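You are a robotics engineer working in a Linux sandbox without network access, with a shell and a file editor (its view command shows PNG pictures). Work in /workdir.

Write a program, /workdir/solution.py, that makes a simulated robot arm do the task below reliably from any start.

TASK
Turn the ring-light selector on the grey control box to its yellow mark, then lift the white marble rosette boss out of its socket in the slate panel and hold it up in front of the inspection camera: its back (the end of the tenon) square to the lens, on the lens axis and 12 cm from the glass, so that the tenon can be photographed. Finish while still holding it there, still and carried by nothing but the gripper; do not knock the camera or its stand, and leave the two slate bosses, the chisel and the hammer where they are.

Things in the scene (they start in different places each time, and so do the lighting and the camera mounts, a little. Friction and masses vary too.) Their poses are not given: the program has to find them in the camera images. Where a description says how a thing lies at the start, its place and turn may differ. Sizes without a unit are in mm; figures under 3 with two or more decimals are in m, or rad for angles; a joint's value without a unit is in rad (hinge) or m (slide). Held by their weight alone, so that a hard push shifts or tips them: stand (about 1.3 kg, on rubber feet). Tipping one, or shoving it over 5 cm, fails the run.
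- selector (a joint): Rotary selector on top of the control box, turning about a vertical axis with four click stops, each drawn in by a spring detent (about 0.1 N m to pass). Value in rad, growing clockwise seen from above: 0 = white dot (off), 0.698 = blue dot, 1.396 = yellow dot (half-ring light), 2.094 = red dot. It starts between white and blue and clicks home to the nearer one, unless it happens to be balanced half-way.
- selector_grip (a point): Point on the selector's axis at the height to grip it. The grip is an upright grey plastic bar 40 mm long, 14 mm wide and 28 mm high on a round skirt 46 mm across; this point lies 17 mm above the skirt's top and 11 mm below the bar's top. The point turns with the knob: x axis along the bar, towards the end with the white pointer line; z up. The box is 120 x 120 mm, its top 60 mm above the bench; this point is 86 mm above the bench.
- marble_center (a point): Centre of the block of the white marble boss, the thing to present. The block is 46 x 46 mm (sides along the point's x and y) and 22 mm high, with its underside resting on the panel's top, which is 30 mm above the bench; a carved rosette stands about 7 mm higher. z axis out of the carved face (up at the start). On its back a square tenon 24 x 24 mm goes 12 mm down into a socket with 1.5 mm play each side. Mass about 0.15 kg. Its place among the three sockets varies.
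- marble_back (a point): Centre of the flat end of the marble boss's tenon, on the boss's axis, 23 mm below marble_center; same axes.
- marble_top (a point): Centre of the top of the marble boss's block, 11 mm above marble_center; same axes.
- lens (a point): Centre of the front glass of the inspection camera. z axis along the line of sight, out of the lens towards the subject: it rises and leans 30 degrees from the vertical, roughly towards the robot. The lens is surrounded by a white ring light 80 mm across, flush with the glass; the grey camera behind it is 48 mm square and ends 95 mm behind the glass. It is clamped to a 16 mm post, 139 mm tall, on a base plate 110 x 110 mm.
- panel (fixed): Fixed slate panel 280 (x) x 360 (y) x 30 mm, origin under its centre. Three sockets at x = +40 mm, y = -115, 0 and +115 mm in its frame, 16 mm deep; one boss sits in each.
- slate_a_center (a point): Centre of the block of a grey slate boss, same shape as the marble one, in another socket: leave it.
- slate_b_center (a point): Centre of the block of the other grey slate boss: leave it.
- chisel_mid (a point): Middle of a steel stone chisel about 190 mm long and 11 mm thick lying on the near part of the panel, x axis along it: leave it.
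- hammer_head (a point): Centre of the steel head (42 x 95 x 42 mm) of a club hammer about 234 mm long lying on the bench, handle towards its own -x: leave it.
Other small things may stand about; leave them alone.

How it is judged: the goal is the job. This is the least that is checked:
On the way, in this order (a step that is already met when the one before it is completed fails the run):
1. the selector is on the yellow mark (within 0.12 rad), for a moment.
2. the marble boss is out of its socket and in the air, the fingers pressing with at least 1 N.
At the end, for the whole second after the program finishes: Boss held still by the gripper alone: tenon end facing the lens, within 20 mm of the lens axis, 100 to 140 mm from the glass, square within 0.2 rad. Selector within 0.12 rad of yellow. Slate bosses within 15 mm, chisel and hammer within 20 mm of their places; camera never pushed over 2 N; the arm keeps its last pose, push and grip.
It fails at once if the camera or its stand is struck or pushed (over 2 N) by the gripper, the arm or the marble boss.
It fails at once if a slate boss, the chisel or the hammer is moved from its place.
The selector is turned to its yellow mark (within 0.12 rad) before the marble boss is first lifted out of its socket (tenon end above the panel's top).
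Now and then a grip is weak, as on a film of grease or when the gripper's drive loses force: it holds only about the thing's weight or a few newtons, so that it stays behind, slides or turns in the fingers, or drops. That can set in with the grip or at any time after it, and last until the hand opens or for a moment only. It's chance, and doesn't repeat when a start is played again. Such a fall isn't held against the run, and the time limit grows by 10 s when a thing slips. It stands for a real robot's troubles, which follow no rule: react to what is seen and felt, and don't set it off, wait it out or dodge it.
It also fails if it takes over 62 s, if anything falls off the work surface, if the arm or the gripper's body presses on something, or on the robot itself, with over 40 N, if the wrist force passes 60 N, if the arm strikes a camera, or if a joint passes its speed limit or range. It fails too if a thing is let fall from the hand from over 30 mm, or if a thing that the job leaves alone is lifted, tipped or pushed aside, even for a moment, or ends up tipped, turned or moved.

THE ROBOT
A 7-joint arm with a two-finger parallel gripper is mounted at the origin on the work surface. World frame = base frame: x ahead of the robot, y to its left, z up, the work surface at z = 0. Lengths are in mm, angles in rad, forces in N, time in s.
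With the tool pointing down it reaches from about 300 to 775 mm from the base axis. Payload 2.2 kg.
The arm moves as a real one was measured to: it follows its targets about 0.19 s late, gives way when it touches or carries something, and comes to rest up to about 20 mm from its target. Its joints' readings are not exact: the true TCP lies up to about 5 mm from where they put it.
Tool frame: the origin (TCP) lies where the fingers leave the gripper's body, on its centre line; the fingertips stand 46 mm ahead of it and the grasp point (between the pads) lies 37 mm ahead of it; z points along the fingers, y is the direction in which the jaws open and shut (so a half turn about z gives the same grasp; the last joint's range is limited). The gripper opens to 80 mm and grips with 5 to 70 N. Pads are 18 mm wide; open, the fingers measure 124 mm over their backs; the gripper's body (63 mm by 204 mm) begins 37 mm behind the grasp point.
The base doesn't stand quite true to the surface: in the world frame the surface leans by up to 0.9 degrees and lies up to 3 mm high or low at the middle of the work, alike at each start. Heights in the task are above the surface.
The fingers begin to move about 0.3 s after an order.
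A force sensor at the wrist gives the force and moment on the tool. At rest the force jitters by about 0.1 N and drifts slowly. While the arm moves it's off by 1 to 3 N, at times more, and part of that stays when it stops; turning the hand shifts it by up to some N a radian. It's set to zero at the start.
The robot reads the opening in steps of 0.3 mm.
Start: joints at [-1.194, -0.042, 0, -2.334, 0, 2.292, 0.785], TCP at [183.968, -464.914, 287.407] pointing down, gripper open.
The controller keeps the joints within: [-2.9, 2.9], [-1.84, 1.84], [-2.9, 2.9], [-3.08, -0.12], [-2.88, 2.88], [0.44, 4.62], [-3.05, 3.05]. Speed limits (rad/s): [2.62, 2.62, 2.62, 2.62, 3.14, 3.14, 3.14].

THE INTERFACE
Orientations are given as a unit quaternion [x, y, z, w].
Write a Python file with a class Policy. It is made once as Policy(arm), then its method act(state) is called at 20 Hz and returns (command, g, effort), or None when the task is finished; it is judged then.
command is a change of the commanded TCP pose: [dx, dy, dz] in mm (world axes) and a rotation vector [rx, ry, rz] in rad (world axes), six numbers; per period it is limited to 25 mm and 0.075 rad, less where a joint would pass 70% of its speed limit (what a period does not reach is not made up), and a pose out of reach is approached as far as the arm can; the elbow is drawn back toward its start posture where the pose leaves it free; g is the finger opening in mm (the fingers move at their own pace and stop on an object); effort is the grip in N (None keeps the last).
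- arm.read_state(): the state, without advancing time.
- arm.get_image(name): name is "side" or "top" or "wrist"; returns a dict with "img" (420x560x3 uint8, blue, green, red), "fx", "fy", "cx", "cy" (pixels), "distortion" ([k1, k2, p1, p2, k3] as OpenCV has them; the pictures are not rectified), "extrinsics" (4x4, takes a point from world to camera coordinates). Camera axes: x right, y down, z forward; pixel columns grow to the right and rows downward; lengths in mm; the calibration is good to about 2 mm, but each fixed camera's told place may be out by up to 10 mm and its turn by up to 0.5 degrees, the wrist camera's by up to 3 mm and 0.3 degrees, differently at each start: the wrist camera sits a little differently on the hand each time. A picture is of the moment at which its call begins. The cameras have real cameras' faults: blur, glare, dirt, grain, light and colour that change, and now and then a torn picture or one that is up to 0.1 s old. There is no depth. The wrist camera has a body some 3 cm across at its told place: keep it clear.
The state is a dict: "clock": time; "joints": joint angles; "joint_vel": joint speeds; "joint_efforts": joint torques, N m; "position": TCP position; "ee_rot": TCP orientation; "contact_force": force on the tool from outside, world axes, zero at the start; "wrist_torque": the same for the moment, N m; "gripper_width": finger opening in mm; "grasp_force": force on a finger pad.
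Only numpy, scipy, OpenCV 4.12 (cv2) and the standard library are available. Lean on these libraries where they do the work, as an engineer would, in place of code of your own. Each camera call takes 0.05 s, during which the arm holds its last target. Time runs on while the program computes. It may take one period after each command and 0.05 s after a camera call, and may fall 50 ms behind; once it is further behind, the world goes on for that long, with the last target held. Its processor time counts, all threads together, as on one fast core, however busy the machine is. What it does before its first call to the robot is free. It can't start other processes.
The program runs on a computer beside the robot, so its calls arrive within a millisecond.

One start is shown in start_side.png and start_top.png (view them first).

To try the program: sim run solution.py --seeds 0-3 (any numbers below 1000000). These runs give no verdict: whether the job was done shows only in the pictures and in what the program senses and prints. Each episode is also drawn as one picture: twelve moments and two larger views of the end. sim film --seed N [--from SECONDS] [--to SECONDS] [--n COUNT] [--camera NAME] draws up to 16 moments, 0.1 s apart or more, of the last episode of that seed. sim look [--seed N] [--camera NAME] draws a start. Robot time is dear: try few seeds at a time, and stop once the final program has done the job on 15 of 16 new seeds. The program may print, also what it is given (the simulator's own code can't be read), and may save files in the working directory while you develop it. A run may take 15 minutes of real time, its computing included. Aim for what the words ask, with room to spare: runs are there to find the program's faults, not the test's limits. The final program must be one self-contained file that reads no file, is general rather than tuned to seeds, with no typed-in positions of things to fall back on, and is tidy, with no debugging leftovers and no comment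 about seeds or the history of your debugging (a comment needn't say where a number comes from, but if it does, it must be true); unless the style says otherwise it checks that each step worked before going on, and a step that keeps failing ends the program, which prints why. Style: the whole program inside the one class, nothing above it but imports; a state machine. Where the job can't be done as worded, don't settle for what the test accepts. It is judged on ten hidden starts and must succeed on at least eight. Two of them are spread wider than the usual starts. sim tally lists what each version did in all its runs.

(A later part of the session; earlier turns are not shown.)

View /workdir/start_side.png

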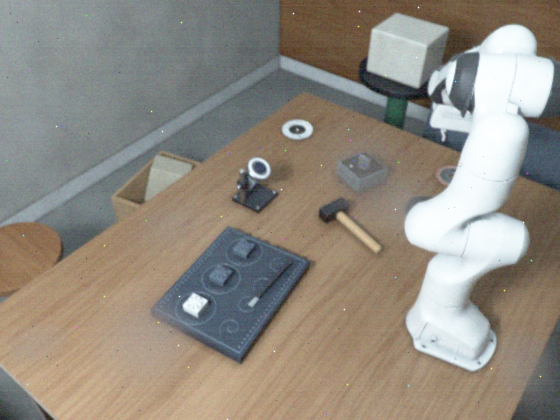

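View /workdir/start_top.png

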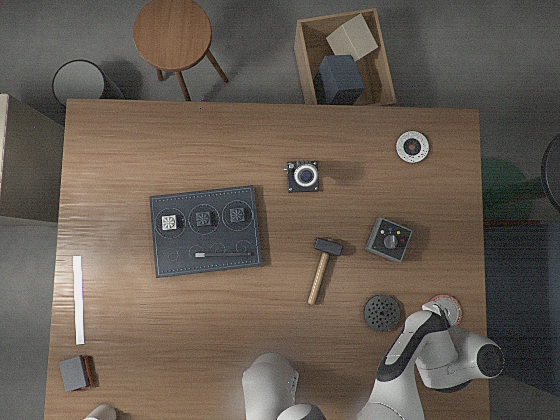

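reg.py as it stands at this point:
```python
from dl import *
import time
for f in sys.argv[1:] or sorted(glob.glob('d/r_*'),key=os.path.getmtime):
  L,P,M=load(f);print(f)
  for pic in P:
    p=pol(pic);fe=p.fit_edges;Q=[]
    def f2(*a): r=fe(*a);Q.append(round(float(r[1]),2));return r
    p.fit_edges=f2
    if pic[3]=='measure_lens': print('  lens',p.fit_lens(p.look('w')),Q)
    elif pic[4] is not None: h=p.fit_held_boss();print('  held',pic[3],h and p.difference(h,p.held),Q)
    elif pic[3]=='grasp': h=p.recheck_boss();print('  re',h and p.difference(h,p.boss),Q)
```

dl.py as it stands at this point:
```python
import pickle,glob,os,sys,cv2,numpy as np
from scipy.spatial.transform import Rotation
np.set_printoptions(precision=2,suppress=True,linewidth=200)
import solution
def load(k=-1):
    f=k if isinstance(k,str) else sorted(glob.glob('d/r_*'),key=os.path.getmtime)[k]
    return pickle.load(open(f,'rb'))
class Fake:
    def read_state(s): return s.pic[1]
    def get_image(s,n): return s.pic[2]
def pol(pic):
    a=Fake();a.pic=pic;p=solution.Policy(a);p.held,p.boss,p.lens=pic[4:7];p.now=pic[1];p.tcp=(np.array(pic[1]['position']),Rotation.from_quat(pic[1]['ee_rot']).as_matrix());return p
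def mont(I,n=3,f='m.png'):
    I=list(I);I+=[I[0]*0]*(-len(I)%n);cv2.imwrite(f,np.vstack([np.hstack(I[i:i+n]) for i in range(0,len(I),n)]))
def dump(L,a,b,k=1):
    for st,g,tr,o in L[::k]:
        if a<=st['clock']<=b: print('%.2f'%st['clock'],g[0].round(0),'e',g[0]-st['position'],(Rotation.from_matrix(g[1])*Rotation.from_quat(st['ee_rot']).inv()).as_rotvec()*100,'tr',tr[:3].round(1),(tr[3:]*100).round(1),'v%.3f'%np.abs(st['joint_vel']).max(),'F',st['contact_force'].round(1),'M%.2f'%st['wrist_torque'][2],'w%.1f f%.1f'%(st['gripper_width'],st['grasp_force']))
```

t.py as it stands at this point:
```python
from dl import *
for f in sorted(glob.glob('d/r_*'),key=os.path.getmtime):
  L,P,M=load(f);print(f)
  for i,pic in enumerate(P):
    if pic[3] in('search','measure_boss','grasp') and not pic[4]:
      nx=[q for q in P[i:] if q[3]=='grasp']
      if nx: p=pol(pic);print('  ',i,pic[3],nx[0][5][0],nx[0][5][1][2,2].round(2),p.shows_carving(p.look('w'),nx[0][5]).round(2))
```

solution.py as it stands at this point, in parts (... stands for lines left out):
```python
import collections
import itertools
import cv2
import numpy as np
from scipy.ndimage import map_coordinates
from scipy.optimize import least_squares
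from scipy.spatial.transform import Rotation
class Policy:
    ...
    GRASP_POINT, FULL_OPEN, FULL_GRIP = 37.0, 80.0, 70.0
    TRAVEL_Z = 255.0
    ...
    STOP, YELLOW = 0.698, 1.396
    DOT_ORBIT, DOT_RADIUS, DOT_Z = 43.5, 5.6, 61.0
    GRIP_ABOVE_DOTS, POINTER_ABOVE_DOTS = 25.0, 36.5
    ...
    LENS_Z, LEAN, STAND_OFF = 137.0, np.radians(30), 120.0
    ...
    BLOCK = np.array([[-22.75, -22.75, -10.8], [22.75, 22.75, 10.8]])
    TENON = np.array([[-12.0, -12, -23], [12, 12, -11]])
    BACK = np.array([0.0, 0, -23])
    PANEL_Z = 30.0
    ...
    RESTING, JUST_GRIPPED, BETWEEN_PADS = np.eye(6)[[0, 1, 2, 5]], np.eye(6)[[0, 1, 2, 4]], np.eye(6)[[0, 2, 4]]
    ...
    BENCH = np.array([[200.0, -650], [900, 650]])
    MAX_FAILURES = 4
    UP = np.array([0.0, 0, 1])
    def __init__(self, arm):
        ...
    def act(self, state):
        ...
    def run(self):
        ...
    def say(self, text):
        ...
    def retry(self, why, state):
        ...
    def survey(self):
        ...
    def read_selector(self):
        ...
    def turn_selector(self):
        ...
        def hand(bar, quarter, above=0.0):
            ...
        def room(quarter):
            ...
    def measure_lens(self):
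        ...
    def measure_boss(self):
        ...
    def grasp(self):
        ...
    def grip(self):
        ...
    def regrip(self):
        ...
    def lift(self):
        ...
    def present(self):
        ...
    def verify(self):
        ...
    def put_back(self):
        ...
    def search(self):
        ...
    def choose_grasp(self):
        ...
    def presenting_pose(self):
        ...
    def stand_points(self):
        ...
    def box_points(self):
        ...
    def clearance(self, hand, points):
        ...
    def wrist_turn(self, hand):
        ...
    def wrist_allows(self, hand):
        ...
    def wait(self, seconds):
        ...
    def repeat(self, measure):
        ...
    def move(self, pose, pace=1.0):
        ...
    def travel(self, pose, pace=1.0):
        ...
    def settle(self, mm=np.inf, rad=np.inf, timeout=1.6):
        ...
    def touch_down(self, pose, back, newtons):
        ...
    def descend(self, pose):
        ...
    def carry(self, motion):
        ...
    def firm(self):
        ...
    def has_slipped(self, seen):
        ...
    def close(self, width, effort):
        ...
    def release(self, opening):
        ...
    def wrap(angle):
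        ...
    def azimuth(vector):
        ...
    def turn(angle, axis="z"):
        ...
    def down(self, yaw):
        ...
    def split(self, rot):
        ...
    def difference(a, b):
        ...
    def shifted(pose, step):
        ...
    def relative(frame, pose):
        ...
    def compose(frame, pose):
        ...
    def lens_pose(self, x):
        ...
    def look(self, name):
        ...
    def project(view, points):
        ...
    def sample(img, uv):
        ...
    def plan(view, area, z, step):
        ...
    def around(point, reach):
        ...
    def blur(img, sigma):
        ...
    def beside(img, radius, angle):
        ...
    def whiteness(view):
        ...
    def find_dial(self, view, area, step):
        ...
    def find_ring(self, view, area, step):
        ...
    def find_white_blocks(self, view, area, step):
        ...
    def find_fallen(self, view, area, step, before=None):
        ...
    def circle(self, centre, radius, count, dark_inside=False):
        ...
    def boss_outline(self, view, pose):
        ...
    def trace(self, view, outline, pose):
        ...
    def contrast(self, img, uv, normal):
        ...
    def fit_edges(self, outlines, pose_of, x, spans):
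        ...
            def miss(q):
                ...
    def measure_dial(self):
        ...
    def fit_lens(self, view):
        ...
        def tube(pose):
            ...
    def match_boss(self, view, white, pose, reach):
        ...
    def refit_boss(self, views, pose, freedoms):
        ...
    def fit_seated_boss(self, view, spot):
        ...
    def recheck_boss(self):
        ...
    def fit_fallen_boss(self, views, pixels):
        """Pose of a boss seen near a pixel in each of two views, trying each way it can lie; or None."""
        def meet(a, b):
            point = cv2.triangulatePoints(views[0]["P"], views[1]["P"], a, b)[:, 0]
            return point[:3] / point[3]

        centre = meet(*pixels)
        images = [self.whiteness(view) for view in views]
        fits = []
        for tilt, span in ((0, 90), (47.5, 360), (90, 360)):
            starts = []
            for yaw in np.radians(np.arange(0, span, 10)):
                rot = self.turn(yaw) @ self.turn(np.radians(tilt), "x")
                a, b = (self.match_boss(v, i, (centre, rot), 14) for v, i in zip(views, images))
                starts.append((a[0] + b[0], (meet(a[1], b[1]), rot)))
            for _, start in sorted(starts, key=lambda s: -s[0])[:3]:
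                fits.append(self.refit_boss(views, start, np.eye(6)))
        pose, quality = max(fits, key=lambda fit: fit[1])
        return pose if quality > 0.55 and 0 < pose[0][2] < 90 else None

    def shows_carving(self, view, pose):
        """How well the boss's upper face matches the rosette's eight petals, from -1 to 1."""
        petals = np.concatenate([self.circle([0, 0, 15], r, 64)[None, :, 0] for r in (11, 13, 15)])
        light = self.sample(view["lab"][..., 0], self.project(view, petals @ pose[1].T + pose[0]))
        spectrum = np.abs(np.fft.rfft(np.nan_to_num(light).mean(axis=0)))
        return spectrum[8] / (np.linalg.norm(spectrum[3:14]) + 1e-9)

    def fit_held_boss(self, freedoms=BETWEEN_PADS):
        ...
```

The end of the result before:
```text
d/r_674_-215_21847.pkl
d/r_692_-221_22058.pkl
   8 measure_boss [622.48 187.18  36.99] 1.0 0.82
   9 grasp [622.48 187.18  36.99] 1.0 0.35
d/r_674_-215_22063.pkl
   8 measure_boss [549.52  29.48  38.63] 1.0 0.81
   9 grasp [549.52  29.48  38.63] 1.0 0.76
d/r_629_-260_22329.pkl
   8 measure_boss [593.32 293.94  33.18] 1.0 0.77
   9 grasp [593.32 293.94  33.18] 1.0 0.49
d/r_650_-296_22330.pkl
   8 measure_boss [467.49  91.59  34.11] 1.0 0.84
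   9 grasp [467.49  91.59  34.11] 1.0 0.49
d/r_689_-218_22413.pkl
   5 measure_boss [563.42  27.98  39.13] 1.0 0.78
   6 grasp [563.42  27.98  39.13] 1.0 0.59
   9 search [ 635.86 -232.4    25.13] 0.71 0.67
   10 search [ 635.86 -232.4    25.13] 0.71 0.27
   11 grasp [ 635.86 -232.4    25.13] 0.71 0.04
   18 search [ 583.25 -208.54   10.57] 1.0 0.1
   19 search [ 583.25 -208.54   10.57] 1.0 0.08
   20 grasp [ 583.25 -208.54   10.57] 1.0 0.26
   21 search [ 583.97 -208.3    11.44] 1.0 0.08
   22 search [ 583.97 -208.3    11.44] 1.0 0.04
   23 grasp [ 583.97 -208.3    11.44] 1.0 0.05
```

```bash
cd /workdir; python3 - <<'E'
s=open('solution.py').read()
s=s.replace('''        return pose if quality > 0.55 and 0 < pose[0][2] < 90 else None
''','''        if quality < 0.55 or not -5 < pose[0][2] < 90:
            return None
        if pose[1][2, 2] > 0.85 and max(self.shows_carving(view, pose) for view in views) < 0.35:
            return pose[0], pose[1] @ self.turn(np.pi, "x")
        return pose
''').replace("from -1 to 1","from 0 to 1")
open('solution.py','w').write(s)
E
sed -i 's/^VERB=1/VERB=0/' devtail.py; cat solution.py devtail.py > dev.py; sim run dev.py --seeds 5,11,13,21,33,39 2>&1 | grep -v drawn || true
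```

```text
seed 5: ran (31.37 s, 0.42 s of it while the program computed)
  peaks (forces smoothed over 0.04 s; joint_speed as a share of its limit): {'wrist_N': 9.35, 'joint_speed': 0.33}
  printed:
      0.0 s  survey
      0.4 s  read_selector
      3.2 s  selector at 0.00 rad
      3.2 s  turn_selector
     11.6 s  read_selector
     12.4 s  selector at 1.40 rad
     12.4 s  measure_lens
     16.3 s  measure_boss
     18.6 s  grasp
     22.3 s  grip
     23.1 s  lift
     25.9 s  present
     29.3 s  verify
     29.9 s  tenon 119 mm from the glass, 0 mm off its axis, 0.01 rad from square
     30.1 s  done
    saved d/r_650_-86_22537.pkl
    lens recheck (array([-8.52, -2.06, 11.41]), np.float64(-0.13)) [ 0.    0.06 -0.13 -2.39  0.3   2.96  0.51]
seed 11: ran (30.62 s, 0.27 s of it while the program computed)
  peaks (forces smoothed over 0.04 s; joint_speed as a share of its limit): {'wrist_N': 11.79, 'joint_speed': 0.35}
  printed:
      0.0 s  survey
      0.4 s  read_selector
      3.4 s  selector at 0.01 rad
      3.4 s  turn_selector
     12.2 s  read_selector
     13.1 s  selector at 1.39 rad
     13.1 s  measure_lens
     16.4 s  measure_boss
     18.2 s  grasp
     22.3 s  grip
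     23.1 s  lift
     25.8 s  present
     28.6 s  verify
     29.2 s  tenon 120 mm from the glass, 0 mm off its axis, 0.01 rad from square
     29.3 s  done
    saved d/r_695_-68_22536.pkl
    lens recheck (array([-0.79, -1.19, -1.03]), np.float64(0.04)) [ 0.24  0.2  -0.31 -2.16 -0.47  2.81  1.19]
seed 13: ran (26.98 s, 0.28 s of it while the program computed)
  peaks (forces smoothed over 0.04 s; joint_speed as a share of its limit): {'wrist_N': 13.46, 'joint_speed': 0.31}
  printed:
      0.0 s  survey
      0.4 s  read_selector
      3.0 s  selector at 0.69 rad
      3.0 s  turn_selector
      9.5 s  read_selector
     10.4 s  selector at 1.39 rad
     10.4 s  measure_lens
     14.0 s  measure_boss
     15.5 s  grasp
     19.0 s  grip
     19.8 s  lift
     22.9 s  present
     25.0 s  verify
     25.6 s  tenon 121 mm from the glass, 1 mm off its axis, 0.01 rad from square
     25.7 s  done
    saved d/r_725_-20_22531.pkl
    lens recheck (array([-0.74, -1.41,  1.2 ]), np.float64(0.02)) [ 0.2   0.23 -0.2  -2.09 -0.52  2.72  1.21]
seed 21: ran (29.76 s, 0.46 s of it while the program computed)
  peaks (forces smoothed over 0.04 s; joint_speed as a share of its limit): {'wrist_N': 8.62, 'joint_speed': 0.36}
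  printed:
      0.0 s  survey
      0.4 s  read_selector
      3.0 s  selector at 0.35 rad
      3.0 s  turn_selector
     10.8 s  read_selector
     11.7 s  selector at 1.39 rad
     11.7 s  measure_lens
     15.3 s  measure_boss
     17.4 s  grasp
     21.2 s  grip
     22.0 s  lift
     24.7 s  present
     27.7 s  verify
     28.3 s  tenon 121 mm from the glass, 1 mm off its axis, 0.04 rad from square
     28.5 s  done
    saved d/r_677_-83_22534.pkl
    lens recheck (array([-1.55, -2.35, -1.1 ]), np.float64(-0.0)) [ 0.09  0.1  -0.23 -2.33 -0.27  2.95  1.02]
seed 33: ran (29.47 s, 0.27 s of it while the program computed)
  peaks (forces smoothed over 0.04 s; joint_speed as a share of its limit): {'wrist_N': 5.77, 'joint_speed': 0.3}
  printed:
      0.0 s  survey
      0.4 s  read_selector
      3.3 s  selector at 0.71 rad
      3.3 s  turn_selector
      9.5 s  read_selector
     10.4 s  selector at 1.40 rad
     10.4 s  measure_lens
     13.2 s  measure_boss
     16.0 s  grasp
     19.6 s  grip
     20.4 s  lift
     23.1 s  present
     27.5 s  verify
     28.1 s  tenon 119 mm from the glass, 1 mm off its axis, 0.00 rad from square
     28.2 s  done
    saved d/r_662_-257_22560.pkl
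    lens recheck (array([-1.73, -1.23, -0.27]), np.float64(0.06)) [-0.38  0.21 -0.02 -2.14  0.51  2.8   0.37]
seed 39: ran (26.51 s, 0.26 s of it while the program computed)
  peaks (forces smoothed over 0.04 s; joint_speed as a share of its limit): {'wrist_N': 9.27, 'joint_speed': 0.23}
  printed:
      0.0 s  survey
      0.3 s  read_selector
      2.9 s  selector at 0.68 rad
      2.9 s  turn_selector
      8.7 s  read_selector
      9.6 s  selector at 1.40 rad
      9.6 s  measure_lens
     12.6 s  measure_boss
     14.8 s  grasp
     18.1 s  grip
     18.9 s  lift
     21.6 s  present
     24.5 s  verify
     25.1 s  tenon 120 mm from the glass, 0 mm off its axis, 0.01 rad from square
     25.2 s  done
    saved d/r_647_-206_22562.pkl
    lens recheck (array([-0.55, -1.67, -0.18]), np.float64(0.02)) [-0.11  0.11 -0.2  -2.31 -0.25  2.95  0.98]
6 run
```

```bash
cd /workdir; F=$(ls -t d/r_* | head -6); python3 reg.py $F | grep -v "held grasp"; python3 - <<'E'
from dl import *
out=[]
for f in sorted(glob.glob('d/r_*'),key=os.path.getmtime)[-6:]:
  L,P,M=load(f);print(f,'max raw F',max(np.linalg.norm(l[0]['contact_force']) for l in L).round(1),[ (n[3],n[4][0].round(1)) for n in P if n[3] in('lift',)])
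  for pic in [[q for q in P if q[3]==n][0] for n in('measure_lens','measure_boss','lift','verify')]:
    p=pol(pic);v=p.look('w');im=(cv2.cvtColor(v['lab'],cv2.COLOR_Lab2BGR)*255).astype('u1');ls=P[-1][6]
    for o in (p.circle([0,0,0],15,16)[:,0],p.circle([0,0,-4],39.6,24)[:,0],(p.circle([-33,-49,2],8,10)[:,0]@p.turn(p.azimuth(ls[1][:,2])).T)@ls[1]):
      for u in p.project(v,o@ls[1].T+ls[0]): cv2.circle(im,tuple(u.round().astype(int)),1,(0,0,255),-1)
    cv2.putText(im,f[4:],(2,14),0,.5,(0,255,0),1);out.append(im[:,40:480])
mont(out,4)
E
```

View /workdir/m.png

```text
d/r_647_-206_22562.pkl
  lens [ 650.6  -208.1   138.01    2.69] [0.94]
  lens [ 649.91 -208.3   138.61    2.7 ] [0.99]
  re [-0.25  0.33 -0.53  0.    0.    0.  ] [1.0]
  held grip [-0.48  0.   -0.06  0.   -0.02  0.  ] [1.0]
  held lift [ 0.02  0.   -0.04  0.    0.   -0.  ] [0.98]
  held verify [-0.3   0.    0.41 -0.    0.01 -0.  ] [0.98]
  held verify [-0.06  0.    0.03 -0.    0.01 -0.  ] [1.0]
d/r_662_-257_22560.pkl
  lens [ 664.44 -261.03  138.62    3.08] [0.95]
  lens [ 663.36 -261.01  139.17    3.05] [0.96]
  re [-0.31  0.06  0.12  0.    0.    0.  ] [0.84]
  held grip [ 1.01  0.   -2.66  0.    0.01  0.  ] [0.63, 0.63, 0.63, 0.63]
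  held lift [ 0.01  0.    0.    0.   -0.   -0.  ] [0.98]
  held verify [-0.07  0.   -0.   -0.    0.    0.  ] [0.96]
  held verify [-0.04  0.   -0.02 -0.    0.    0.  ] [0.96]
d/r_650_-86_22537.pkl
  lens [652.57 -91.77 133.76   3.09] [0.45, 0.97]
  lens [651.16 -93.47 134.24   3.13] [0.43, 1.0]
  re [-1.35 -0.15 -2.22  0.    0.    0.01] [1.0]
  held grip [ 0.28  0.   -1.04  0.   -0.   -0.  ] [0.81, 0.81, 0.81, 0.81]
  held lift [ 0.04  0.   -0.05 -0.   -0.    0.  ] [0.98]
  held verify [-0.25  0.   -0.09 -0.   -0.01  0.  ] [0.84, 0.84, 0.86, 0.84]
  held verify [-0.24  0.   -0.08  0.   -0.01  0.  ] [0.84, 0.84, 0.84, 0.84]
d/r_695_-68_22536.pkl
  lens [702.45 -74.   135.47   2.65] [0.9]
  lens [701.74 -74.4  136.71   2.66] [0.99]
  re [ 0.07 -0.35 -1.29  0.    0.   -0.  ] [1.0]
  held grip [-0.87  0.    0.81  0.   -0.    0.  ] [0.98]
  held lift [ 0.07  0.   -0.02 -0.    0.   -0.  ] [0.98]
  held verify [ 0.08  0.   -0.23  0.   -0.01  0.  ] [0.94]
  held verify [ 0.07  0.   -0.24  0.   -0.01  0.  ] [0.94]
d/r_677_-83_22534.pkl
  lens [670.23 -93.04 134.83   2.85] [0.67, 0.97]
  lens [669.29 -94.9  136.25   2.85] [0.64, 0.99]
  re [-0.66  0.92  0.48  0.    0.   -0.  ] [1.0]
  held grip [-0.27  0.    0.16  0.   -0.01  0.  ] [0.89]
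  held lift [ 0.02  0.    0.04 -0.    0.   -0.  ] [0.87]
  held verify [-0.02  0.   -0.42  0.   -0.03  0.  ] [0.74, 0.74, 0.74, 0.74]
  held verify [-0.    0.   -0.47  0.   -0.03  0.  ] [0.74, 0.74, 0.74, 0.74]
d/r_725_-20_22531.pkl
  lens [715.06 -33.75 137.4    2.65] [0.94]
  lens [714.3  -34.2  138.34   2.65] [0.97]
  re [-1.18  0.95 -0.64  0.    0.    0.01] [1.0]
  held grip [-0.85  0.    0.37 -0.    0.01  0.  ] [0.92]
  held lift [ 0.01  0.    0.   -0.   -0.    0.  ] [0.88]
  held verify [ 0.09  0.   -0.18 -0.   -0.01 -0.  ] [1.0]
  held verify [ 0.12  0.   -0.18  0.   -0.01 -0.  ] [1.0]
d/r_725_-20_22531.pkl max raw F 12.6 [('lift', array([-1.1,  0.7, 39.9]))]
d/r_677_-83_22534.pkl max raw F 19.4 [('lift', array([-2.5, -1.4, 39.9]))]
d/r_695_-68_22536.pkl max raw F 19.2 [('lift', array([-2. , -0.4, 39.2]))]
d/r_650_-86_22537.pkl max raw F 21.9 [('lift', array([-0.5, -0.1, 40.1]))]
d/r_662_-257_22560.pkl max raw F 5.2 [('lift', array([-1.8, -0.6, 38.7]))]
d/r_647_-206_22562.pkl max raw F 13.2 [('lift', array([-2.2,  0.7, 39.1]))]
```

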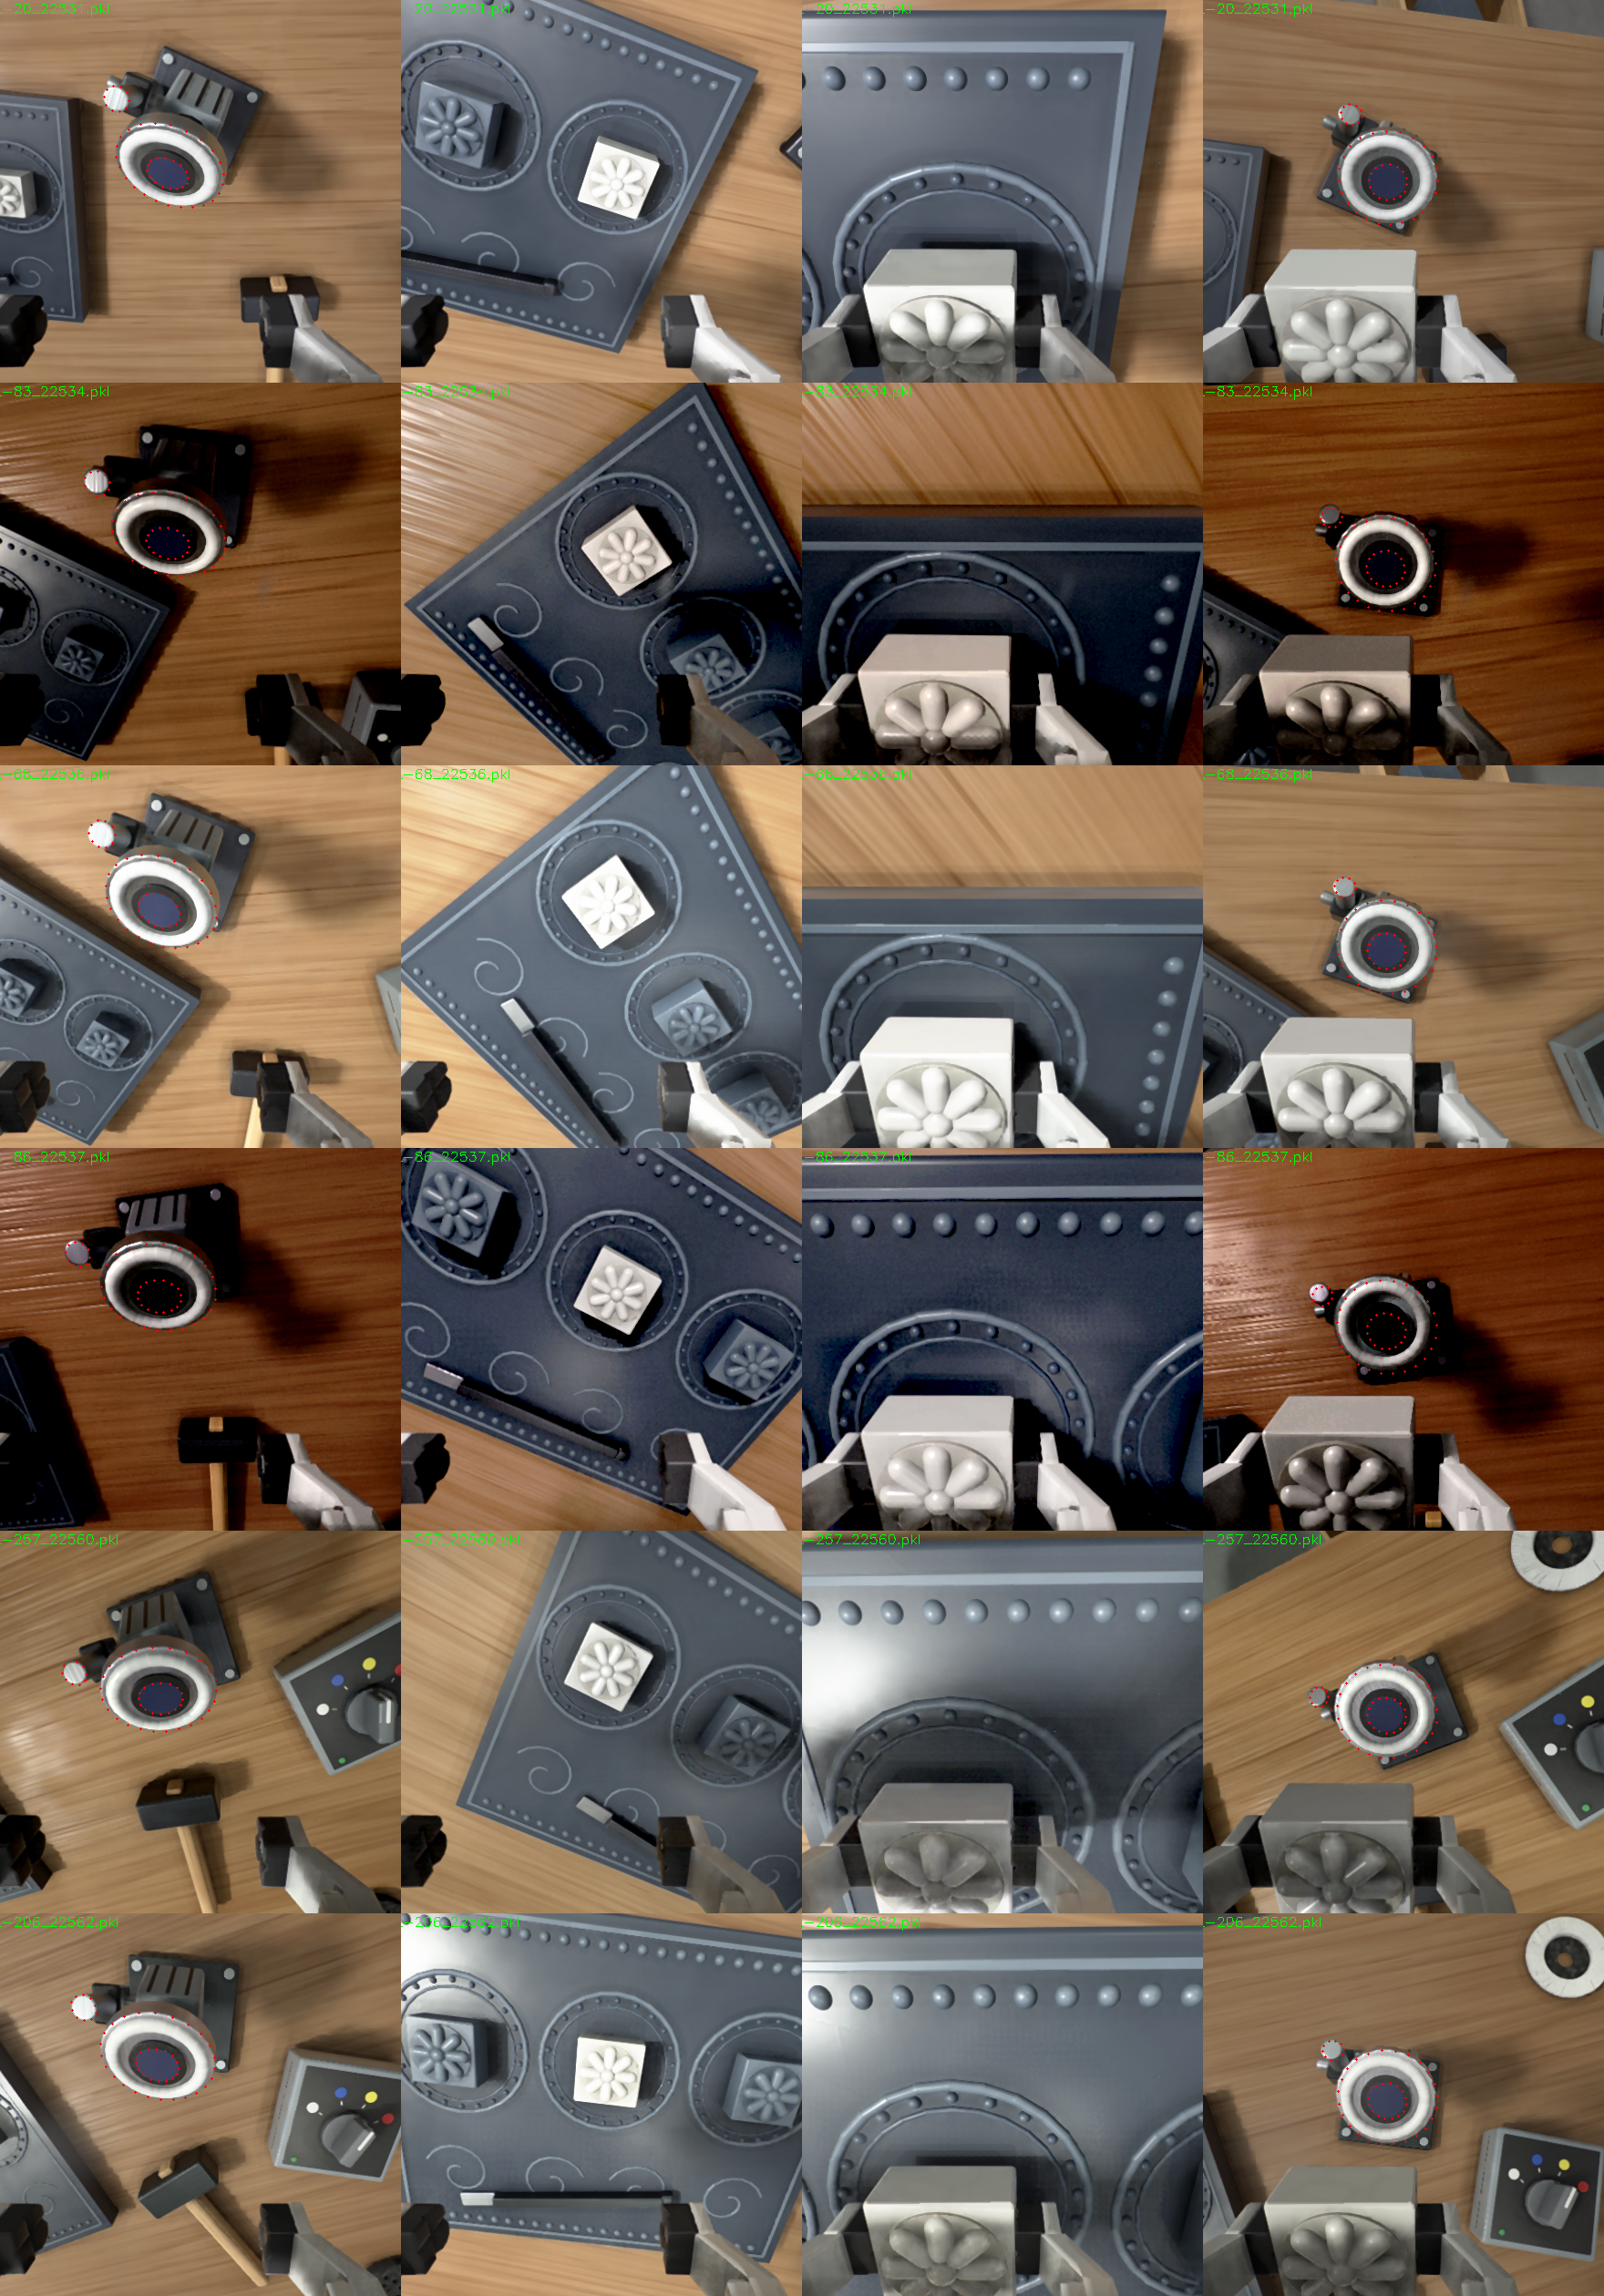

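```bash
cd /workdir; for s in $(seq 40 79); do f=$(sim look --seed $s --camera top | awk '{print $2}'); mv $f looks/top_$s.png; done; for s in $(seq 0 19); do f=$(sim look --seed $s --camera side | awk '{print $2}'); mv $f looks/side_$s.png; done
cat > t.py <<'E'
from dl import *
st,D=pickle.load(open(glob.glob('d/p0*')[0],'rb'))
def wb(p,view,area,step):
    lab=p.plan(view,area,52,step);light,_,b=cv2.split(p.blur(lab,4/step))
    rim=[p.beside(light+np.abs(b+5),48/step,t) for t in np.arange(12)*np.pi/6]
    sc=p.blur(lab[...,0],9/step)-np.sort(rim,axis=0)[-2];o=[]
    for _ in range(2):
        _,best,_,w=cv2.minMaxLoc(sc);o+=[round(best,1),area[0]+step*np.array(w)];cv2.circle(sc,w,int(60/step),-99,-1)
    return o
out=[]
for cam,n in(('top',80),('side',20)):
  for s in range(n):
    c=dict(D[cam][0]);c['img']=cv2.imread(f'looks/{cam}_{s}.png');p=pol((cam,st,c,'',None,None,None));v=p.look(cam)
    d,ds=p.find_dial(v,p.BENCH,3);r,rs=p.find_ring(v,p.BENCH,3);m=wb(p,v,p.BENCH,3)
    if cam=='side' or s<20 or ds<15 or rs<40 or m[0]<27 or m[0]<1.6*m[2]: print(cam,s,d[:2],round(ds,1),r[:2],round(rs,1),m)
    if cam=='top' and s>=40:
        im=c['img'].copy()
        for x in (d[:3],r,np.r_[m[1],52]): cv2.circle(im,tuple(p.project(v,x).astype(int)),3,(0,0,255),-1)
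        out.append(im[110:310,130:470])
mont(out,5)
for f in sorted(glob.glob('d/r_*'),key=os.path.getmtime):
  L,P,M=load(f)
  for i,pic in enumerate(P):
    if pic[3]=='measure_boss': p=pol(pic);print(f,wb(p,p.look('w'),p.around(P[i+1][5][0],150),2))
E
python3 t.py
```

View /workdir/m.png

```text
top 0 [ 569. -410.] 20.8 [ 707. -146.] 56.2 [32.3, array([671., 166.]), 12.8, array([ 581., -416.])]
top 1 [ 488. -287.] 21.6 [ 686. -230.] 37.6 [39.8, array([554.,  25.]), 12.8, array([ 497., -293.])]
top 2 [ 536. -401.] 19.5 [ 677. -221.] 51.8 [37.4, array([635., 193.]), 10.7, array([500., 241.])]
top 3 [ 536. -353.] 20.9 [ 674. -248.] 54.3 [43.7, array([596., 211.]), 12.9, array([ 545., -356.])]
top 4 [ 467. -296.] 19.4 [ 683. -239.] 48.2 [39.9, array([560.,  13.]), 8.1, array([449., 178.])]
top 5 [ 404. -461.] 21.8 [662. -89.] 53.7 [32.7, array([494., 286.]), 14.4, array([ 254., -533.])]
top 6 [ 563. -320.] 21.0 [ 713. -194.] 53.1 [44.9, array([644., 163.]), 15.1, array([ 572., -323.])]
top 7 [ 395. -404.] 20.9 [728. -59.] 57.2 [42.1, array([467., 286.]), 14.4, array([347., 271.])]
top 8 [ 494. -434.] 16.7 [659. -98.] 52.1 [36.8, array([611., 346.]), 6.9, array([ 506., -437.])]
top 9 [ 413. -446.] 22.5 [ 680. -110.] 52.6 [36.5, array([479.,  13.]), 12.7, array([368., 184.])]
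top 10 [ 437. -440.] 20.7 [ 713. -125.] 57.6 [39.6, array([650., 283.]), 11.2, array([ 443., -446.])]
top 11 [ 542. -380.] 15.5 [701. -92.] 41.8 [13.5, array([686., 181.]), 8.2, array([542.,  28.])]
top 12 [ 368. -242.] 21.5 [740. -89.] 54.1 [44.4, array([452., 157.]), 16.0, array([332., 322.])]
top 13 [ 569. -389.] 19.9 [719. -38.] 51.5 [35.1, array([677., 148.]), 17.3, array([566., 343.])]
top 14 [ 569. -395.] 22.9 [716. -92.] 49.2 [28.4, array([686., 253.]), 17.3, array([551., 319.])]
top 15 [ 461. -251.] 21.8 [ 689. -272.] 51.1 [43.8, array([545., 199.]), 7.6, array([ 470., -254.])]
top 16 [ 548. -401.] 21.9 [ 686. -239.] 55.1 [39.8, array([638., 100.]), 10.0, array([ 242., -557.])]
top 17 [ 500. -383.] 20.6 [ 635. -221.] 58.1 [41.5, array([617., 274.]), 9.4, array([494., 184.])]
top 18 [ 437. -479.] 22.4 [ 611. -245.] 54.6 [35.6, array([530., 358.]), 19.4, array([ 443., -491.])]
top 19 [ 536. -308.] 19.6 [716. -47.] 53.4 [38.0, array([569., 115.]), 18.4, array([560., 340.])]
top 39 [ 524. -326.] 20.7 [ 650. -200.] 37.1 [24.1, array([623., 157.]), 13.1, array([ 536., -335.])]
top 60 [ 389. -407.] 19.3 [ 758. -125.] 51.4 [26.5, array([455., 406.]), 10.6, array([ 395., -416.])]
top 64 [ 590. -356.] 25.4 [743. -95.] 26.1 [36.8, array([635., 301.]), 13.3, array([ 599., -356.])]
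top 72 [ 353. -494.] 14.8 [ 638. -119.] 37.3 [23.8, array([575., 226.]), 8.7, array([ 200., -545.])]
side 0 [ 779. -209.] 3.8 [ 689. -125.] 39.5 [47.2, array([638., 178.]), 13.1, array([527., 259.])]
side 1 [503.  22.] 4.1 [ 677. -227.] 21.1 [38.6, array([539.,  37.]), 7.6, array([380., 190.])]
side 2 [ 533. -383.] 7.3 [ 668. -188.] 37.6 [41.0, array([599., 217.]), 14.3, array([ 707., -242.])]
side 3 [ 716. -269.] 3.6 [ 656. -173.] 31.8 [43.3, array([548., 277.]), 4.1, array([575., 175.])]
side 4 [896. 454.] 3.6 [ 704. -182.] 25.2 [32.7, array([563.,  70.]), 2.9, array([569., 184.])]
side 5 [ 398. -446.] 7.2 [620. -44.] 30.0 [42.5, array([452., 301.]), 9.0, array([455., 415.])]
side 6 [ 821. -233.] 3.4 [ 707. -140.] 38.0 [45.4, array([623., 202.]), 12.1, array([ 752., -191.])]
side 7 [ 512. -473.] 4.0 [737. -26.] 38.9 [50.3, array([449., 304.]), 11.4, array([779., -80.])]
side 8 [ 329. -158.] 3.8 [641. -71.] 44.5 [48.0, array([560., 358.]), 14.2, array([ 674., -116.])]
side 9 [ 200. -650.] 3.7 [650. -89.] 26.5 [38.1, array([455.,  37.]), 8.7, array([338., 220.])]
side 10 [ 407. -416.] 2.7 [668. -86.] 28.4 [31.5, array([584., 307.]), 6.6, array([560., 412.])]
side 11 [ 581. -392.] 11.1 [716. -71.] 32.9 [37.6, array([686., 214.]), 8.3, array([566., 262.])]
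side 12 [ 362. -275.] 9.4 [716. -95.] 18.7 [40.9, array([431., 145.]), 10.1, array([296., 313.])]
side 13 [881. 418.] 4.0 [674.   1.] 33.5 [44.9, array([641., 181.]), 7.8, array([671., 394.])]
side 14 [ 404. -149.] 3.9 [665. -47.] 30.2 [37.3, array([617., 295.]), 7.5, array([629., 406.])]
side 15 [ 425. -224.] 11.9 [ 644. -224.] 22.0 [47.1, array([500., 229.]), 9.0, array([368., 373.])]
side 16 [ 587. -386.] 5.0 [ 728. -209.] 30.0 [45.3, array([650., 145.]), 11.0, array([662., 256.])]
side 17 [ 719. -293.] 3.7 [ 635. -188.] 33.8 [40.7, array([575., 322.]), 11.5, array([ 659., -251.])]
side 18 [869. 424.] 4.1 [ 581. -212.] 31.3 [39.6, array([464., 385.]), 9.4, array([449., 286.])]
side 19 [668. 352.] 3.7 [716. -38.] 33.3 [43.6, array([569., 121.]), 9.2, array([626., 214.])]
d/r_692_-221_22058.pkl [43.5, array([622.48, 191.18]), 15.2, array([496.48,  53.18])]
d/r_674_-215_22063.pkl [44.4, array([553.52,  31.48]), 4.1, array([543.52, 147.48])]
d/r_629_-260_22329.pkl [31.3, array([591.32, 299.94]), 4.1, array([579.32, 179.94])]
d/r_650_-296_22330.pkl [38.4, array([465.49,  97.59]), 3.1, array([479.49, 239.59])]
d/r_689_-218_22413.pkl [43.6, array([563.42,  33.98]), 8.0, array([677.42,  49.98])]
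d/r_725_-20_22531.pkl [44.6, array([671.02, 150.98]), 5.1, array([679.02, 278.98])]
d/r_677_-83_22534.pkl [47.4, array([661.44, 236.72]), 10.9, array([591.44, 138.72])]
d/r_695_-68_22536.pkl [40.2, array([684.48, 202.34]), 5.0, array([538.48,  80.34])]
d/r_650_-86_22537.pkl [41.0, array([497.93, 285.33]), 36.4, array([385.93, 135.33])]
d/r_662_-257_22560.pkl [38.4, array([612.6 , 337.06]), 3.3, array([508.6 , 297.06])]
d/r_647_-206_22562.pkl [41.5, array([617.75, 154.13]), 14.9, array([653.75, 290.13])]
```

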